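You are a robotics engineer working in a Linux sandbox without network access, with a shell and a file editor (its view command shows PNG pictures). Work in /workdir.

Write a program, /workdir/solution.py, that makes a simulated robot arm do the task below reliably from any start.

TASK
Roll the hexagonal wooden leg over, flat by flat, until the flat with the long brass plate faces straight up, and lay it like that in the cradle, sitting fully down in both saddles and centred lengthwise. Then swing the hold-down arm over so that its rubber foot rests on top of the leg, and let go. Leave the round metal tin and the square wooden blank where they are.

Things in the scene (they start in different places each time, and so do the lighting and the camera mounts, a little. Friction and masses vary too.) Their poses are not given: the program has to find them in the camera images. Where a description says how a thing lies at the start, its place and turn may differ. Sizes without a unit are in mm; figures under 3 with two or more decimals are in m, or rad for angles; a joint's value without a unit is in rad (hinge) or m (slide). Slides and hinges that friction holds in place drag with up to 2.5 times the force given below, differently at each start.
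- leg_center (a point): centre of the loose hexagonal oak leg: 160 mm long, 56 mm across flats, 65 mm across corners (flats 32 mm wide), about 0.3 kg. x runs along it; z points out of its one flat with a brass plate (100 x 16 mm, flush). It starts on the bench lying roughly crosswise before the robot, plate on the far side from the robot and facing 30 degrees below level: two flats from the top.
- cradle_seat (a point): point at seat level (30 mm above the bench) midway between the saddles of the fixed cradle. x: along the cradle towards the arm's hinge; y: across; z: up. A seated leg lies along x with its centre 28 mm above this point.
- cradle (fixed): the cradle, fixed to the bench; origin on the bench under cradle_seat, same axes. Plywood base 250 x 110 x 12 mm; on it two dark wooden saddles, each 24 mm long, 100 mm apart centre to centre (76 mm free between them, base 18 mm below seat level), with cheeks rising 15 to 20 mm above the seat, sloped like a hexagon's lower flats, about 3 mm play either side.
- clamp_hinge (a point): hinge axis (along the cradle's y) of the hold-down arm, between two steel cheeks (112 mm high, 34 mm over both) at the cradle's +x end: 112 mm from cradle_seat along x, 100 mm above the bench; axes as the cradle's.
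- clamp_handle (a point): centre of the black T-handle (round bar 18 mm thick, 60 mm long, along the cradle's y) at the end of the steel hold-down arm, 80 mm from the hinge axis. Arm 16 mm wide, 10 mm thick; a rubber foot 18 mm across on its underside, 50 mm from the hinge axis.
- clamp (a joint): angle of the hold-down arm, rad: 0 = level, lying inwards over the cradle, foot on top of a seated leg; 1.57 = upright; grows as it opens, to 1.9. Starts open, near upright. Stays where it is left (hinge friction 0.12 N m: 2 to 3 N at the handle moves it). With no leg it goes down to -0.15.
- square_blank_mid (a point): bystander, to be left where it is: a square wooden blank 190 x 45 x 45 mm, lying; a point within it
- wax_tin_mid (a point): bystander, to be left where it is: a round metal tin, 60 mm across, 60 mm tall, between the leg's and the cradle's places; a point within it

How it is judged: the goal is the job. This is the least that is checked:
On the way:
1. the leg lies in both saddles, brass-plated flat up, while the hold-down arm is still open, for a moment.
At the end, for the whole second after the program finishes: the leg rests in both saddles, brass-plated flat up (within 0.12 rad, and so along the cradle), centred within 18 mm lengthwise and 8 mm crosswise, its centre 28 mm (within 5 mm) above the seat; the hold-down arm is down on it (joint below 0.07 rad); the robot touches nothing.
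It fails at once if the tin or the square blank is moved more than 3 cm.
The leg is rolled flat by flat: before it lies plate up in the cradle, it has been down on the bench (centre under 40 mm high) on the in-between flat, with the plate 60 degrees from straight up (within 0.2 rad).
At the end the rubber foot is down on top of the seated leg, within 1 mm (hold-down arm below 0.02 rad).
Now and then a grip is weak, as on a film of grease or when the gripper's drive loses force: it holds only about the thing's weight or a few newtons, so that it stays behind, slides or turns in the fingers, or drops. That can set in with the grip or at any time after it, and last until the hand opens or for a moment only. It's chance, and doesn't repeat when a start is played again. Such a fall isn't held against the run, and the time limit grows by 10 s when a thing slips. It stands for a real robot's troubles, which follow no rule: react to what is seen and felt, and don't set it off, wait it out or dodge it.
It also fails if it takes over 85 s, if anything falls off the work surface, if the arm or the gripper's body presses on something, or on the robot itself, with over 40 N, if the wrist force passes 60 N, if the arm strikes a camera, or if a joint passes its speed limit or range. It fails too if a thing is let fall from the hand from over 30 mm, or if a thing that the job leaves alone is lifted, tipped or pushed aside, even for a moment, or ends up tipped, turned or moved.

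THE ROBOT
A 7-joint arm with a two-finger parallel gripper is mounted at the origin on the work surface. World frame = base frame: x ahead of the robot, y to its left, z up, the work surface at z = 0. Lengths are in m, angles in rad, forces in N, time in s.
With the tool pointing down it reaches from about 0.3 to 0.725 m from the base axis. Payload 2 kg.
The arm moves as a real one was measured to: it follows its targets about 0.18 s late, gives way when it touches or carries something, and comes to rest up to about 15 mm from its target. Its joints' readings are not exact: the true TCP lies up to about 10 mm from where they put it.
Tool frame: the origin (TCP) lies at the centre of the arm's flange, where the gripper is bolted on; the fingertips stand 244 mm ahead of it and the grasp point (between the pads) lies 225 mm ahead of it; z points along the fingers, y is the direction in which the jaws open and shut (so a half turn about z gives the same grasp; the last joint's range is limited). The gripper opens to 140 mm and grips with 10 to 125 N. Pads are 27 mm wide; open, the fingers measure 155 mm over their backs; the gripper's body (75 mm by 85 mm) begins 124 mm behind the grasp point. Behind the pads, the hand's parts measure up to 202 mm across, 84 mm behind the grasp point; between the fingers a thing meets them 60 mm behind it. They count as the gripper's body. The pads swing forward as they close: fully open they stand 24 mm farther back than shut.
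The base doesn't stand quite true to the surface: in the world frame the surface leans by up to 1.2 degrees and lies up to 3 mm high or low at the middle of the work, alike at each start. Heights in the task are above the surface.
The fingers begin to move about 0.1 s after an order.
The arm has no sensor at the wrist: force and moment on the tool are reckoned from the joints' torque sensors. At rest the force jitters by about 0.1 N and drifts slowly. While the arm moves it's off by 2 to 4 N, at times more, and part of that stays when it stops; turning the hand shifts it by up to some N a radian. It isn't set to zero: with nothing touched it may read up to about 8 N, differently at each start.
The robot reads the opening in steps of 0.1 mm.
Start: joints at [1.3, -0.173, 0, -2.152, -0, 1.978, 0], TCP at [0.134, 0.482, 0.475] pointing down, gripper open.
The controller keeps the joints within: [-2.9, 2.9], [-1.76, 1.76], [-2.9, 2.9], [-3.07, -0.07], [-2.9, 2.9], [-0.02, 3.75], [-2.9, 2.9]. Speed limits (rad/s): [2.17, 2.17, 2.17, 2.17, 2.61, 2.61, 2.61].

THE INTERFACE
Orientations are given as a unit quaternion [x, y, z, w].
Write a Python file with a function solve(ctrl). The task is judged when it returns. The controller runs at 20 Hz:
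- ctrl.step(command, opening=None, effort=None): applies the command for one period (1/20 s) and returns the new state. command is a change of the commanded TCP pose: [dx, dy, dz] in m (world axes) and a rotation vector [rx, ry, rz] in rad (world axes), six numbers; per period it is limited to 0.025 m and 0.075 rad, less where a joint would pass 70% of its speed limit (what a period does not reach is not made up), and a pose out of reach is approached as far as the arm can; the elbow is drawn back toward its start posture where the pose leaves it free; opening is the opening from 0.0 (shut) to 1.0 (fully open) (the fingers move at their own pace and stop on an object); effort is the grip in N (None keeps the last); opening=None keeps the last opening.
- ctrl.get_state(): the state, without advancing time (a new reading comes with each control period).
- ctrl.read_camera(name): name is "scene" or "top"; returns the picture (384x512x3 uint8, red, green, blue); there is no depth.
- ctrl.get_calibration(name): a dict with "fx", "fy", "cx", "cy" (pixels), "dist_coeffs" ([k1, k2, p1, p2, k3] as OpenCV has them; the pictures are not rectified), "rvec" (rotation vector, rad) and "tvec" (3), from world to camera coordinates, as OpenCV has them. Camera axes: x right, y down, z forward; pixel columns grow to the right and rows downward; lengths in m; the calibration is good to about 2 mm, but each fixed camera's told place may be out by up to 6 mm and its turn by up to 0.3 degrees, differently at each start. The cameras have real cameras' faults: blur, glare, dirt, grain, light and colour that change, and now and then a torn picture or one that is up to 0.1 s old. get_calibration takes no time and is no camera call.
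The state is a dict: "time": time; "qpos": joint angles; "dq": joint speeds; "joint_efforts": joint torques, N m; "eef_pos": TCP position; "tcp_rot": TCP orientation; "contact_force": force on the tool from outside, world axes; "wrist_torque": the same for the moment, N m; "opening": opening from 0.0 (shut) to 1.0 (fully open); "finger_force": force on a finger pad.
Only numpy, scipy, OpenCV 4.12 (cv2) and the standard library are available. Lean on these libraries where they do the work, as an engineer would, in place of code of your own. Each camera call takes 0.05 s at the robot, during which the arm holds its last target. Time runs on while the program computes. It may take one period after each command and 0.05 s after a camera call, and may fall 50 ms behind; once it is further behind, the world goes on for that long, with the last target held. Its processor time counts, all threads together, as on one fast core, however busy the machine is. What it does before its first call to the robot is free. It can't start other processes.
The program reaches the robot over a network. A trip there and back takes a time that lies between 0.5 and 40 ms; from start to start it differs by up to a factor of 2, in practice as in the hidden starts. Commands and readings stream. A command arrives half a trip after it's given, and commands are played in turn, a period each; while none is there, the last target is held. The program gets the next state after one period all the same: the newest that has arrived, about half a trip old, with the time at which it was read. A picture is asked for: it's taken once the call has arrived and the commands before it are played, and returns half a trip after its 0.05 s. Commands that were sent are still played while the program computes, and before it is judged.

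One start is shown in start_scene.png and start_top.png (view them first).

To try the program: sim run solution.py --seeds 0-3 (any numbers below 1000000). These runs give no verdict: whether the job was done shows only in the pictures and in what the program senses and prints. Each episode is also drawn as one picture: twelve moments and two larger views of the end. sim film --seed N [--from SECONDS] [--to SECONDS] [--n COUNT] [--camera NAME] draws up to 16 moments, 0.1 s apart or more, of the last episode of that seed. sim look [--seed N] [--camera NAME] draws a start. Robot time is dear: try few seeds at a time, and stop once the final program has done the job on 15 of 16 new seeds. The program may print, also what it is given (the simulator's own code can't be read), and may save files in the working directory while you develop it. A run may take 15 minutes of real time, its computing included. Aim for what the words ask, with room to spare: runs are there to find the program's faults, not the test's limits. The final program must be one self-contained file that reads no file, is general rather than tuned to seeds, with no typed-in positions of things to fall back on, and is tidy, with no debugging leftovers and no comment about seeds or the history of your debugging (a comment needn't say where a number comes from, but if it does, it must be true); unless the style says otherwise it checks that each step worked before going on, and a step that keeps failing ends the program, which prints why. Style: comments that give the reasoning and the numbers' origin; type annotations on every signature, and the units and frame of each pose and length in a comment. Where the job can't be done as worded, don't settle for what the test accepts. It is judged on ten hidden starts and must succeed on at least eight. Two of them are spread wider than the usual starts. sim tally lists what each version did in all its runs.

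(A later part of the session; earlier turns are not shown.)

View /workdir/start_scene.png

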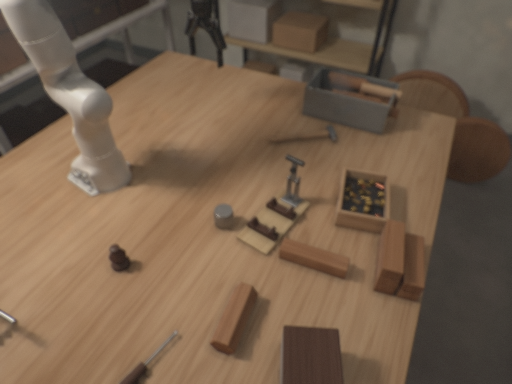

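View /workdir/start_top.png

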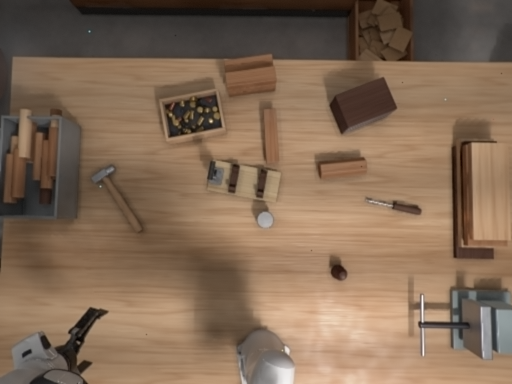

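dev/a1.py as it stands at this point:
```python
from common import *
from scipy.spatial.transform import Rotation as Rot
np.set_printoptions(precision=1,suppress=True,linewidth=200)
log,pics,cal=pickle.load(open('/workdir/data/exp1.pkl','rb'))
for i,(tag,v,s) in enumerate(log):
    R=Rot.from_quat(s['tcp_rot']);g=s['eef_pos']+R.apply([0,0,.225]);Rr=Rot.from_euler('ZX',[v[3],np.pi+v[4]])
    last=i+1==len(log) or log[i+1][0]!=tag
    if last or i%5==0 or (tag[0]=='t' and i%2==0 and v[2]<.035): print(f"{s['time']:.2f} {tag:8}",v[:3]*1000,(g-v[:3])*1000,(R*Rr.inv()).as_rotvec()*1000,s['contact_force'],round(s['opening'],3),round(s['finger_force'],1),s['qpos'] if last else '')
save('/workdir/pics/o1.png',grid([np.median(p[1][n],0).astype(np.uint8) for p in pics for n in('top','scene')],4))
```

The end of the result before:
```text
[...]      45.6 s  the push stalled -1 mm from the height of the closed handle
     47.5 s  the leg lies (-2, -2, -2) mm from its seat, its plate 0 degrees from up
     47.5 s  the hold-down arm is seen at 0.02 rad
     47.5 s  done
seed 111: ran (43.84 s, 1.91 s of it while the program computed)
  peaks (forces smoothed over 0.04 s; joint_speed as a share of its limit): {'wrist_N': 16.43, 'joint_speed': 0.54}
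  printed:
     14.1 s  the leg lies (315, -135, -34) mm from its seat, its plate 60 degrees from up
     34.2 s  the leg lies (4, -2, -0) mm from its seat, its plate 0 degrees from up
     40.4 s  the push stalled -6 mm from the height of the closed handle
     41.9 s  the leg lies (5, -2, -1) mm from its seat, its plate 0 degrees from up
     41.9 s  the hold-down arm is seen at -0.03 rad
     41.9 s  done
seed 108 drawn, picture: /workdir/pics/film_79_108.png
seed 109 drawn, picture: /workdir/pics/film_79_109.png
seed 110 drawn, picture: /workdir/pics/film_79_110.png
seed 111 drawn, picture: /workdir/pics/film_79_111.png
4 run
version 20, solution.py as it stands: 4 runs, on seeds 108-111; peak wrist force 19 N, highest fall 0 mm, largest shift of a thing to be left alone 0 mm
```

```bash
cd /workdir; sim run solution.py --seeds 112-115 2>&1 | tee dev/final_d.log | grep -v "rolling\|moving\|closing"; sim tally | tail -1
```

```text
seed 112: ran (54.5 s, 1.6 s of it while the program computed)
  peaks (forces smoothed over 0.04 s; joint_speed as a share of its limit): {'wrist_N': 17.77, 'joint_speed': 0.55}
  printed:
     13.7 s  the leg lies (472, 120, -40) mm from its seat, its plate 120 degrees from up
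     24.2 s  the leg lies (467, 120, -40) mm from its seat, its plate 60 degrees from up
     44.3 s  the leg lies (1, 3, -3) mm from its seat, its plate 0 degrees from up
     50.8 s  the push stalled -2 mm from the height of the closed handle
     52.5 s  the leg lies (1, 2, -2) mm from its seat, its plate 0 degrees from up
     52.5 s  the hold-down arm is seen at -0.03 rad
     52.5 s  done
seed 113: ran (51.99 s, 1.82 s of it while the program computed)
  peaks (forces smoothed over 0.04 s; joint_speed as a share of its limit): {'wrist_N': 19.12, 'joint_speed': 0.49}
  printed:
     13.2 s  the leg lies (428, 4, -37) mm from its seat, its plate 120 degrees from up
     23.6 s  the leg lies (437, -1, -39) mm from its seat, its plate 60 degrees from up
     41.6 s  the leg lies (5, 2, -4) mm from its seat, its plate 0 degrees from up
     48.0 s  the push stalled -1 mm from the height of the closed handle
     50.0 s  the leg lies (5, 2, -3) mm from its seat, its plate 0 degrees from up
     50.0 s  the hold-down arm is seen at -0.03 rad
     50.0 s  done
seed 114: ran (50.98 s, 1.76 s of it while the program computed)
  peaks (forces smoothed over 0.04 s; joint_speed as a share of its limit): {'wrist_N': 15.68, 'joint_speed': 0.54}
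  printed:
     13.8 s  the leg lies (25, 243, -31) mm from its seat, its plate 120 degrees from up
     25.0 s  the leg lies (16, 242, -29) mm from its seat, its plate 60 degrees from up
     40.2 s  the leg lies (-4, -0, -0) mm from its seat, its plate 0 degrees from up
     47.0 s  the push stalled -2 mm from the height of the closed handle
     48.9 s  the leg lies (-5, -1, 0) mm from its seat, its plate 0 degrees from up
     48.9 s  the hold-down arm is seen at -0.00 rad
     48.9 s  done
seed 115: ran (48.28 s, 1.78 s of it while the program computed)
  peaks (forces smoothed over 0.04 s; joint_speed as a share of its limit): {'wrist_N': 14.58, 'joint_speed': 0.46}
  printed:
     11.9 s  the leg lies (-334, -127, -24) mm from its seat, its plate 120 degrees from up
     23.0 s  the leg lies (-335, -134, -25) mm from its seat, its plate 60 degrees from up
     38.3 s  the leg lies (5, -2, -2) mm from its seat, its plate 0 degrees from up
     44.3 s  the push stalled +0 mm from the height of the closed handle
     46.3 s  the leg lies (6, -2, -2) mm from its seat, its plate 0 degrees from up
     46.3 s  the hold-down arm is seen at -0.05 rad
     46.3 s  done
seed 112 drawn, picture: /workdir/pics/film_83_112.png
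seed 113 drawn, picture: /workdir/pics/film_83_113.png
seed 114 drawn, picture: /workdir/pics/film_83_114.png
seed 115 drawn, picture: /workdir/pics/film_83_115.png
4 run
version 20, solution.py as it stands: 8 runs, on seeds 108-115; peak wrist force 19 N, highest fall 0 mm, largest shift of a thing to be left alone 0 mm
```

```bash
cd /workdir; sim run solution.py --seeds 116-119 2>&1 | tee dev/final_e.log | grep -v "rolling\|moving\|closing"; sim tally | tail -1
```

```text
seed 116: ran (49.48 s, 2.17 s of it while the program computed)
  peaks (forces smoothed over 0.04 s; joint_speed as a share of its limit): {'wrist_N': 16.63, 'joint_speed': 0.5}
  printed:
     13.4 s  the leg lies (-55, 190, -30) mm from its seat, its plate 120 degrees from up
     24.3 s  the leg lies (-56, 181, -31) mm from its seat, its plate 60 degrees from up
     39.3 s  the leg lies (1, 2, -3) mm from its seat, its plate 0 degrees from up
     45.9 s  the push stalled -6 mm from the height of the closed handle
     47.5 s  the leg lies (1, 1, -3) mm from its seat, its plate 0 degrees from up
     47.5 s  the hold-down arm is seen at -0.08 rad
     47.5 s  done
seed 117: ran (67.21 s, 2.96 s of it while the program computed)
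  peaks (forces smoothed over 0.04 s; joint_speed as a share of its limit): {'wrist_N': 18.22, 'joint_speed': 0.54}
  printed:
     12.5 s  the leg lies (454, 180, -33) mm from its seat, its plate 120 degrees from up
     23.2 s  the leg lies (459, 170, -34) mm from its seat, its plate 60 degrees from up
     28.2 s  the leg slipped out of the fingers
     29.9 s  the leg lies (446, 168, -34) mm from its seat, its plate 120 degrees from up
     40.8 s  the leg lies (445, 170, -35) mm from its seat, its plate 0 degrees from up
     40.8 s  taking the leg to the cradle
     57.2 s  the leg lies (5, -2, -3) mm from its seat, its plate 0 degrees from up
     63.5 s  the push stalled -4 mm from the height of the closed handle
     65.1 s  the leg lies (4, -2, -0) mm from its seat, its plate 0 degrees from up
     65.1 s  the hold-down arm is seen at -0.03 rad
     65.1 s  done
seed 118: ran (50.13 s, 2.24 s of it while the program computed)
  peaks (forces smoothed over 0.04 s; joint_speed as a share of its limit): {'wrist_N': 16.8, 'joint_speed': 0.58}
  printed:
     12.4 s  the leg lies (-189, 169, -29) mm from its seat, its plate 120 degrees from up
     23.5 s  the leg lies (-193, 176, -28) mm from its seat, its plate 60 degrees from up
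     39.6 s  the leg lies (1, 1, -3) mm from its seat, its plate 0 degrees from up
     46.1 s  the push stalled -9 mm from the height of the closed handle
     48.1 s  the leg lies (0, 0, -4) mm from its seat, its plate 0 degrees from up
     48.1 s  the hold-down arm is seen at -0.08 rad
     48.1 s  done
seed 119: ran (51.08 s, 2.03 s of it while the program computed)
  peaks (forces smoothed over 0.04 s; joint_speed as a share of its limit): {'wrist_N': 16.93, 'joint_speed': 0.52}
  printed:
     10.8 s  the leg lies (454, 389, -35) mm from its seat, its plate 120 degrees from up
     22.3 s  the leg lies (440, 383, -34) mm from its seat, its plate 60 degrees from up
     40.9 s  the leg lies (-4, -3, 2) mm from its seat, its plate 0 degrees from up
     47.3 s  the push stalled -3 mm from the height of the closed handle
     49.0 s  the leg lies (-4, -2, 1) mm from its seat, its plate 0 degrees from up
     49.0 s  the hold-down arm is seen at -0.00 rad
     49.0 s  done
seed 116 drawn, picture: /workdir/pics/film_87_116.png
seed 117 drawn, picture: /workdir/pics/film_87_117.png
seed 118 drawn, picture: /workdir/pics/film_87_118.png
seed 119 drawn, picture: /workdir/pics/film_87_119.png
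4 run
version 20, solution.py as it stands: 12 runs, on seeds 108-119; peak wrist force 19 N, highest fall 0 mm, largest shift of a thing to be left alone 0 mm
```

View /workdir/pics/film_87_117.png

```bash
cd /workdir; sim run solution.py --seeds 120-123 2>&1 | tee dev/final_f.log | grep -v "rolling\|moving\|closing"; sim tally | tail -1; md5sum solution.py
```

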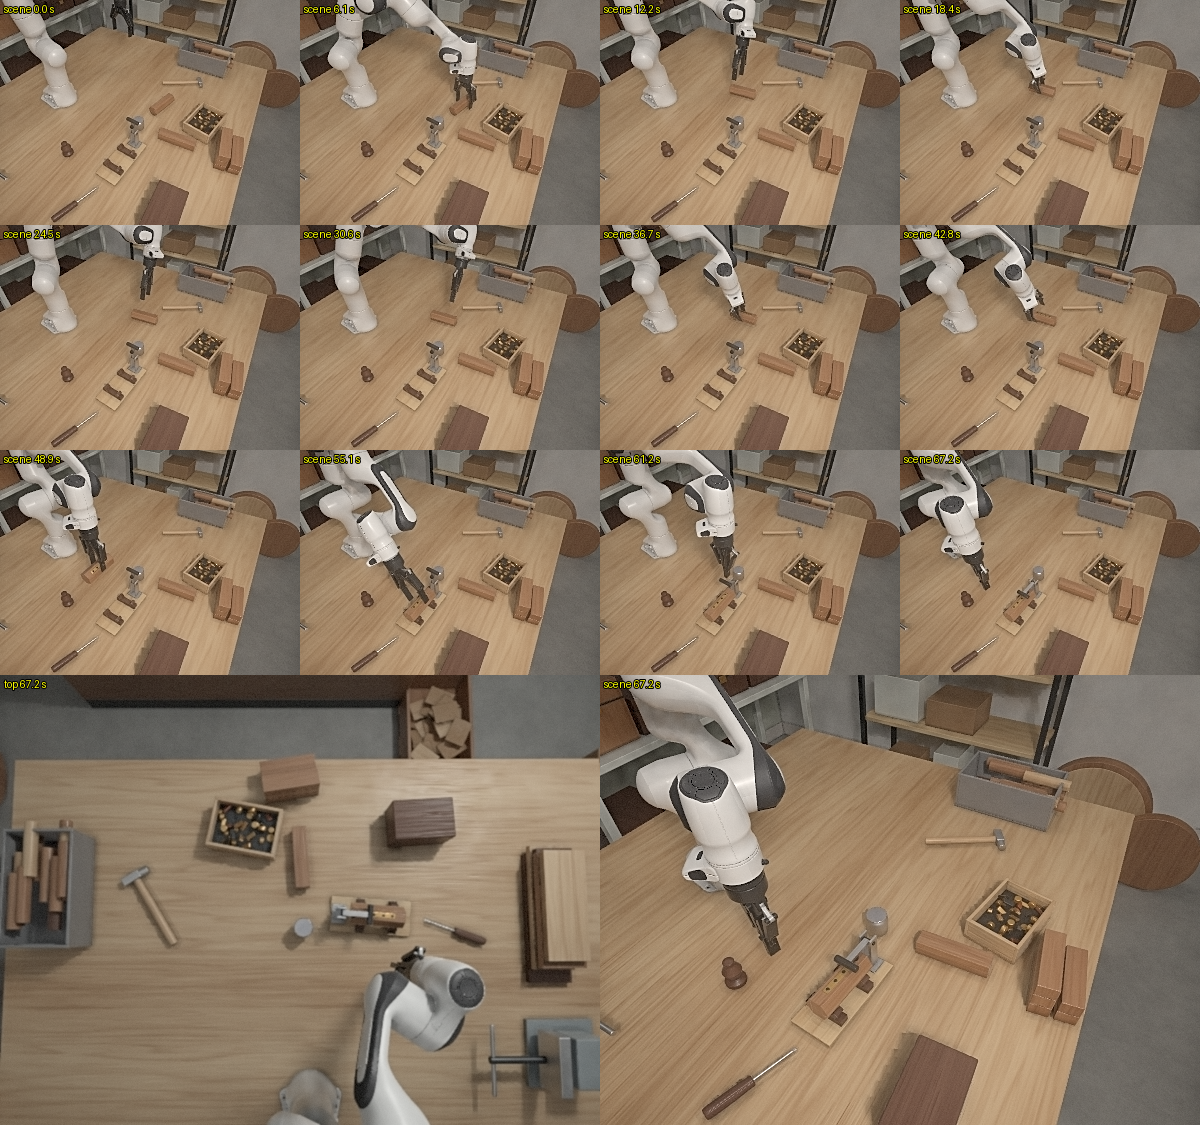

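```text
seed 120: ran (58.39 s, 2.05 s of it while the program computed)
  peaks (forces smoothed over 0.04 s; joint_speed as a share of its limit): {'wrist_N': 16.03, 'joint_speed': 0.54}
  printed:
     11.0 s  the leg lies (294, 101, -35) mm from its seat, its plate 120 degrees from up
     22.1 s  the leg lies (281, 103, -35) mm from its seat, its plate 60 degrees from up
     30.7 s  the leg lies (292, 97, -36) mm from its seat, its plate 60 degrees from up
     47.7 s  the leg lies (-5, -1, -2) mm from its seat, its plate 0 degrees from up
     54.0 s  the push stalled -4 mm from the height of the closed handle
     56.2 s  the leg lies (-4, -1, -0) mm from its seat, its plate 0 degrees from up
     56.2 s  the hold-down arm is seen at -0.03 rad
     56.2 s  done
seed 121: ran (51.51 s, 2.05 s of it while the program computed)
  peaks (forces smoothed over 0.04 s; joint_speed as a share of its limit): {'wrist_N': 17.25, 'joint_speed': 0.47}
  printed:
     13.6 s  the leg lies (330, -35, -40) mm from its seat, its plate 120 degrees from up
     24.4 s  the leg lies (338, -40, -41) mm from its seat, its plate 60 degrees from up
     41.4 s  the leg lies (-2, -2, -3) mm from its seat, its plate 0 degrees from up
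     47.6 s  the push stalled -1 mm from the height of the closed handle
     49.6 s  the leg lies (-1, -2, -3) mm from its seat, its plate 0 degrees from up
     49.6 s  the hold-down arm is seen at -0.03 rad
     49.6 s  done
seed 122: ran (52.51 s, 1.93 s of it while the program computed)
  peaks (forces smoothed over 0.04 s; joint_speed as a share of its limit): {'wrist_N': 17.16, 'joint_speed': 0.52}
  printed:
     12.8 s  the leg lies (358, 69, -39) mm from its seat, its plate 120 degrees from up
     24.6 s  the leg lies (353, 71, -38) mm from its seat, its plate 60 degrees from up
     42.2 s  the leg lies (7, 1, -3) mm from its seat, its plate 0 degrees from up
     48.9 s  the push stalled -4 mm from the height of the closed handle
     50.5 s  the leg lies (7, 1, -3) mm from its seat, its plate 0 degrees from up
     50.5 s  the hold-down arm is seen at -0.03 rad
     50.5 s  done
seed 123: ran (56.66 s, 2.28 s of it while the program computed)
  peaks (forces smoothed over 0.04 s; joint_speed as a share of its limit): {'wrist_N': 16.32, 'joint_speed': 0.52}
  printed:
     12.0 s  the leg lies (-349, -53, -31) mm from its seat, its plate 120 degrees from up
     22.6 s  the leg lies (-350, -48, -30) mm from its seat, its plate 120 degrees from up
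     33.2 s  the leg lies (-351, -45, -29) mm from its seat, its plate 0 degrees from up
     33.2 s  taking the leg to the cradle
     46.4 s  the leg lies (4, -2, -4) mm from its seat, its plate 0 degrees from up
     52.9 s  the push stalled +2 mm from the height of the closed handle
     54.6 s  the leg lies (4, -2, -3) mm from its seat, its plate 0 degrees from up
     54.6 s  the hold-down arm is seen at -0.00 rad
     54.6 s  done
seed 120 drawn, picture: /workdir/pics/film_91_120.png
seed 121 drawn, picture: /workdir/pics/film_91_121.png
seed 122 drawn, picture: /workdir/pics/film_91_122.png
seed 123 drawn, picture: /workdir/pics/film_91_123.png
4 run
version 20, solution.py as it stands: 16 runs, on seeds 108-123; peak wrist force 19 N, highest fall 0 mm, largest shift of a thing to be left alone 0 mm
499b7015817103576ebb5274c70c758f  solution.py
```

```bash
cd /workdir; sed -n 1,18p dev/final_f.log; grep -h "slipped\|weak\|ran into\|Giving\|centring\|did not\|not " dev/final_[c-f].log; python3 - <<'EOF'
import cv2,glob,numpy as np
ims=[]
for s in range(108,124):
    im=cv2.imread(sorted(glob.glob(f'pics/film_*_{s}.png'))[-1])[675:,600:]
    c=cv2.resize(im[130:430,170:440],None,fx=1.7,fy=1.7,interpolation=cv2.INTER_CUBIC); cv2.putText(c,str(s),(5,25),0,.8,(0,255,255),2); ims.append(c)
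cv2.imwrite('pics/o1.png',np.vstack([np.hstack(ims[i:i+4]) for i in range(0,16,4)]))
EOF
grep -n "DBG\|seed\|open(" solution.py; sed -n 1,22p solution.py
```

View /workdir/pics/o1.png

```text
seed 120: ran (58.39 s, 2.05 s of it while the program computed)
  peaks (forces smoothed over 0.04 s; joint_speed as a share of its limit): {'wrist_N': 16.03, 'joint_speed': 0.54}
  printed:
      0.0 s  moving the leg to where it can be rolled
     11.0 s  the leg lies (294, 101, -35) mm from its seat, its plate 120 degrees from up
     11.0 s  rolling the leg by one flat
     22.1 s  the leg lies (281, 103, -35) mm from its seat, its plate 60 degrees from up
     22.1 s  moving the leg to where it can be rolled
     30.7 s  the leg lies (292, 97, -36) mm from its seat, its plate 60 degrees from up
     30.7 s  rolling the last flat and taking the leg to the cradle
     47.7 s  the leg lies (-5, -1, -2) mm from its seat, its plate 0 degrees from up
     47.7 s  closing the clamp
     54.0 s  the push stalled -4 mm from the height of the closed handle
     56.2 s  the leg lies (-4, -1, -0) mm from its seat, its plate 0 degrees from up
     56.2 s  the hold-down arm is seen at -0.03 rad
     56.2 s  done
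seed 121: ran (51.51 s, 2.05 s of it while the program computed)
  peaks (forces smoothed over 0.04 s; joint_speed as a share of its limit): {'wrist_N': 17.25, 'joint_speed': 0.47}
     28.2 s  the leg slipped out of the fingers
"""Roll a hexagonal leg plate-up, lay it in its cradle and swing the hold-down arm onto it.

Plan
  1. Find the cradle, the leg and the things to keep clear of in both cameras.
  2. If the hand has no room or reach to lean both ways where the leg lies, take the leg from above,
     across its corners, to a spot where it has.
  3. Grip two opposite flats with the hand leaning 30 degrees, lean it 30 degrees the other way and
     set the leg down: one flat.
  4. Roll the last flat likewise, keep hold, line the leg up over the cradle by camera, and lower it.
  5. Push the hold-down arm over with the shut fingers until it stalls on the leg.
Each time the leg has been let go the cameras tell how it lies, and the next move is chosen from that,
so a leg that slipped or fell is picked up again wherever it is. The stated errors of cameras and arm
add up to about 2 cm; so heights are found by touch, and the offset between the two is learnt on the way.

Conventions: m, rad, N, s; world (= base) frame unless a comment names another.
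  hand pose  [x, y, z, yaw, lean]: the grasp point; the heading of the tool's x axis (not wrapped, so
             that it tracks the last joint); the turn about that axis away from pointing down.
  body pose  [x, y, z, yaw, pitch, roll]: a thing's origin and its z-y-x Euler angles.
  flats      turn of the plate from straight up about the leg's heading, in steps of 60 degrees.
A positive lean, or number of flats, is to the right of the heading.
"""
from __future__ import annotations
```

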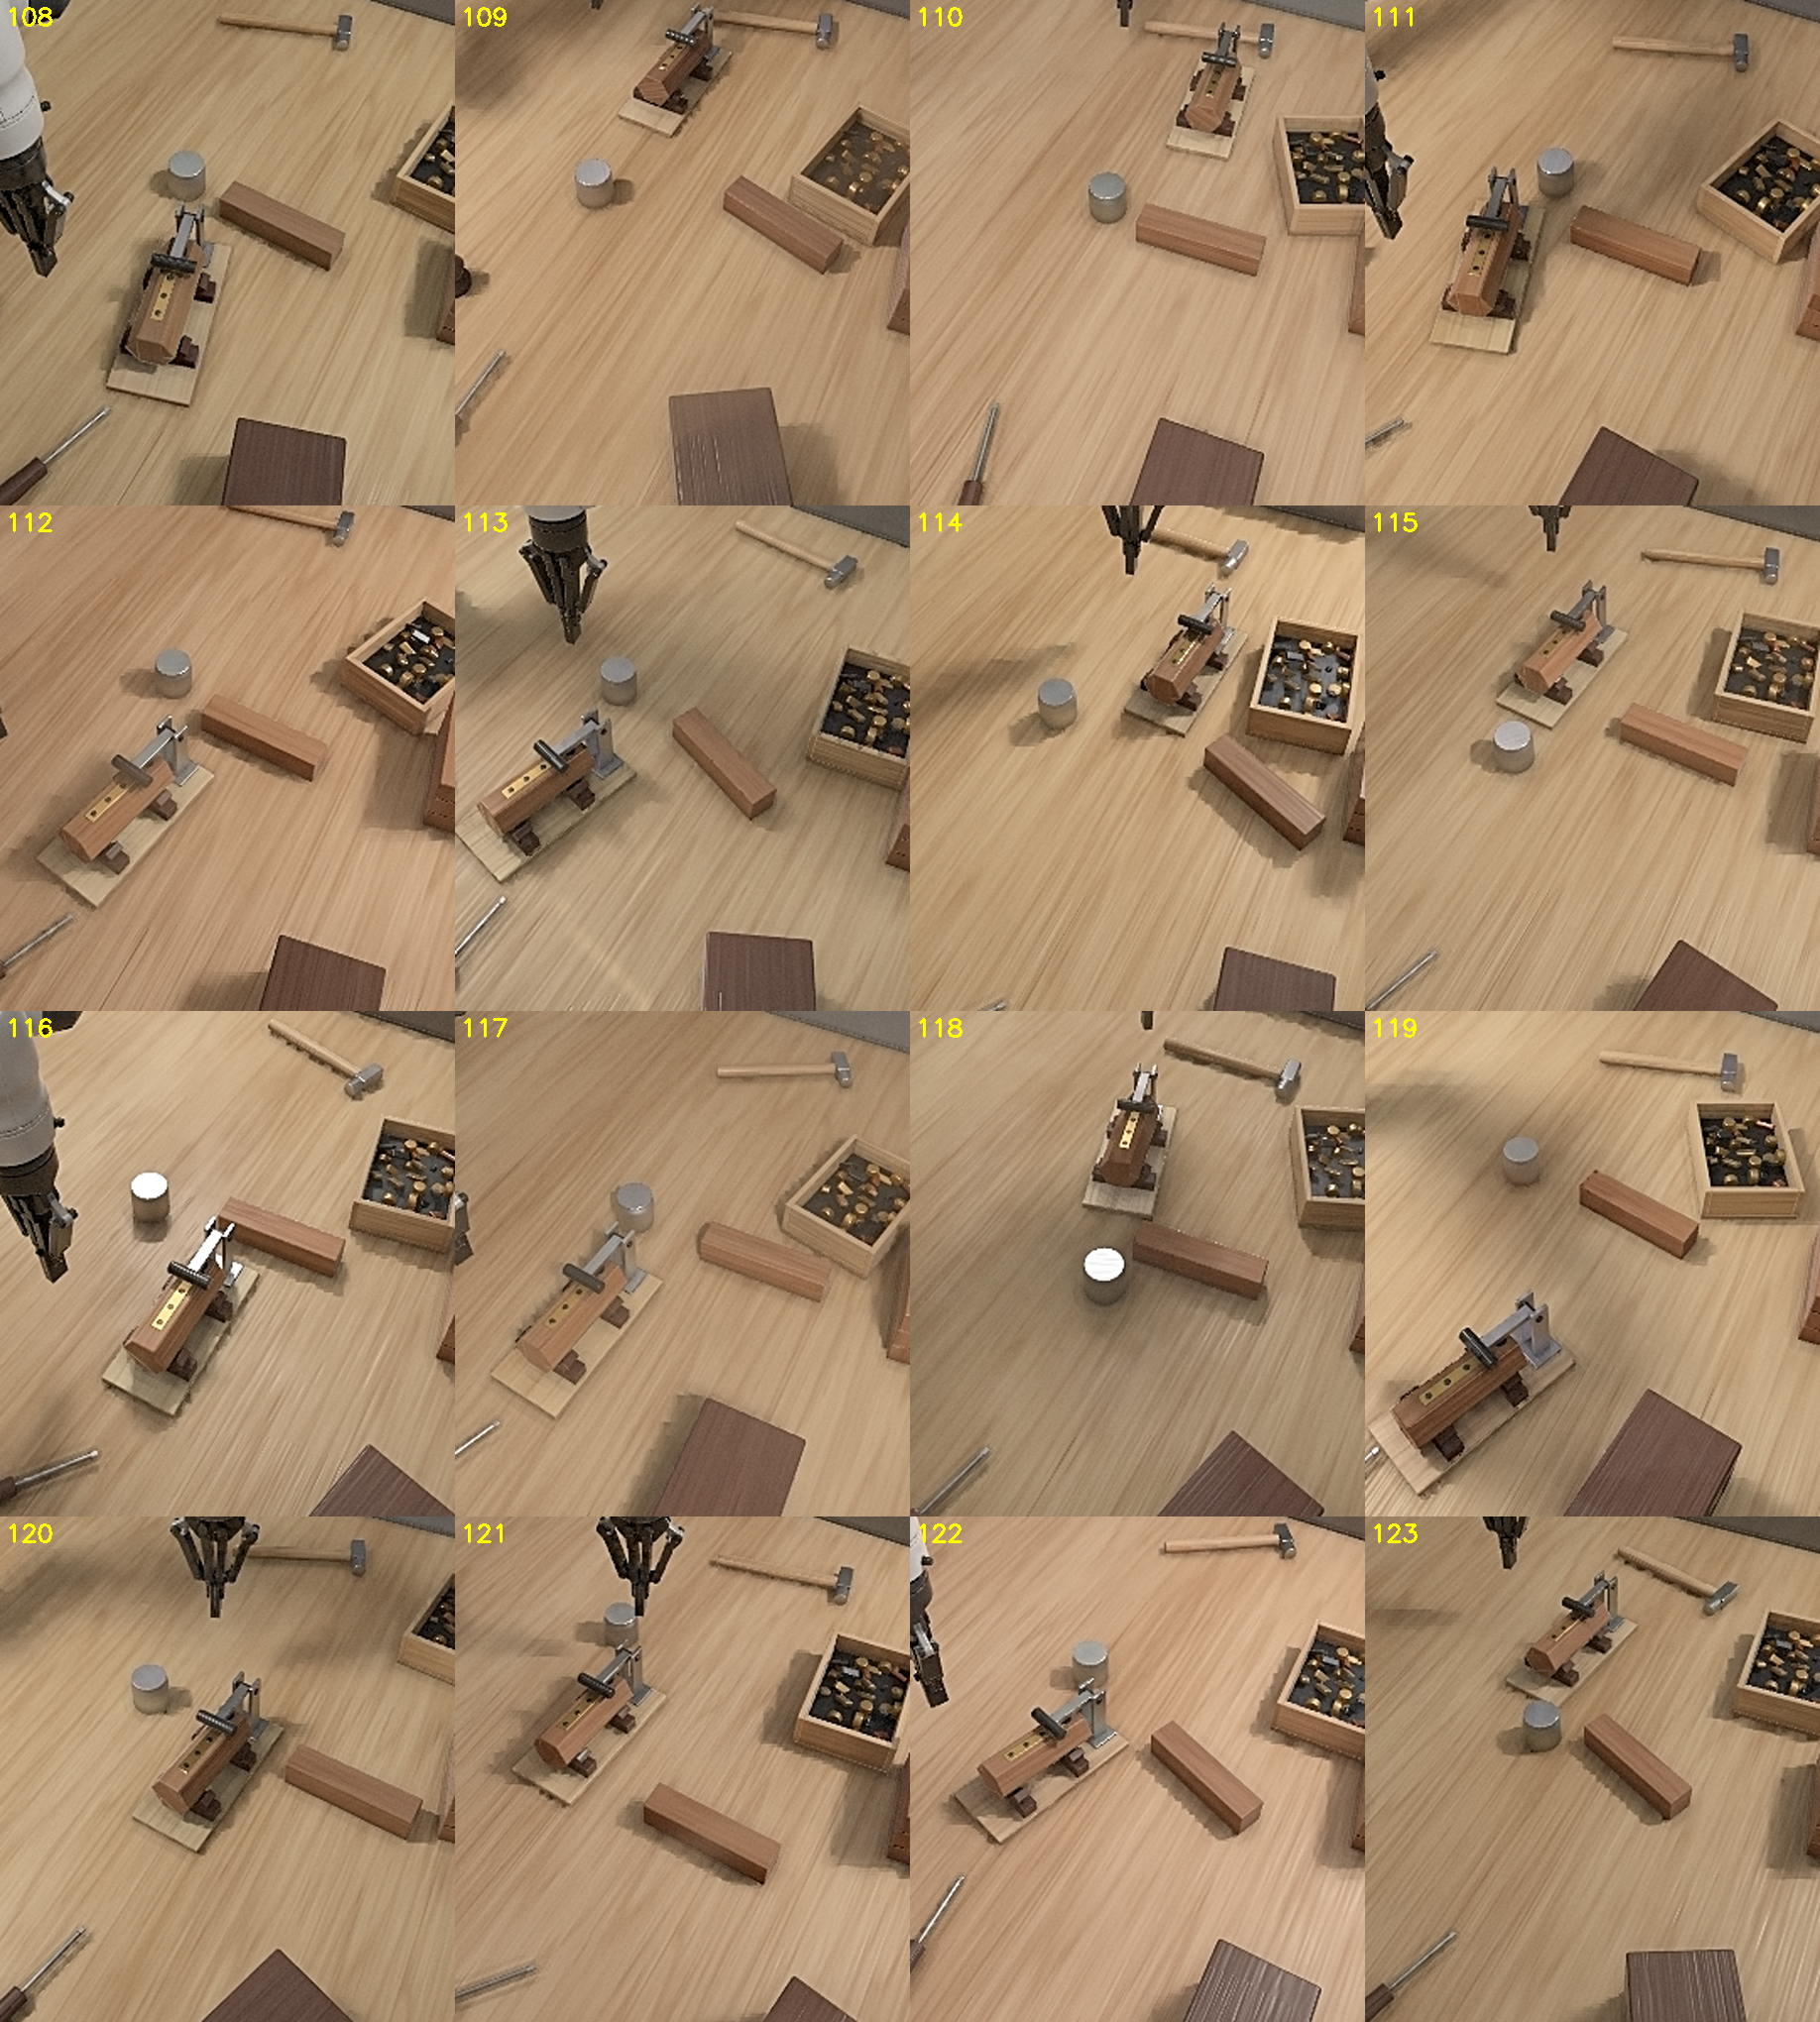

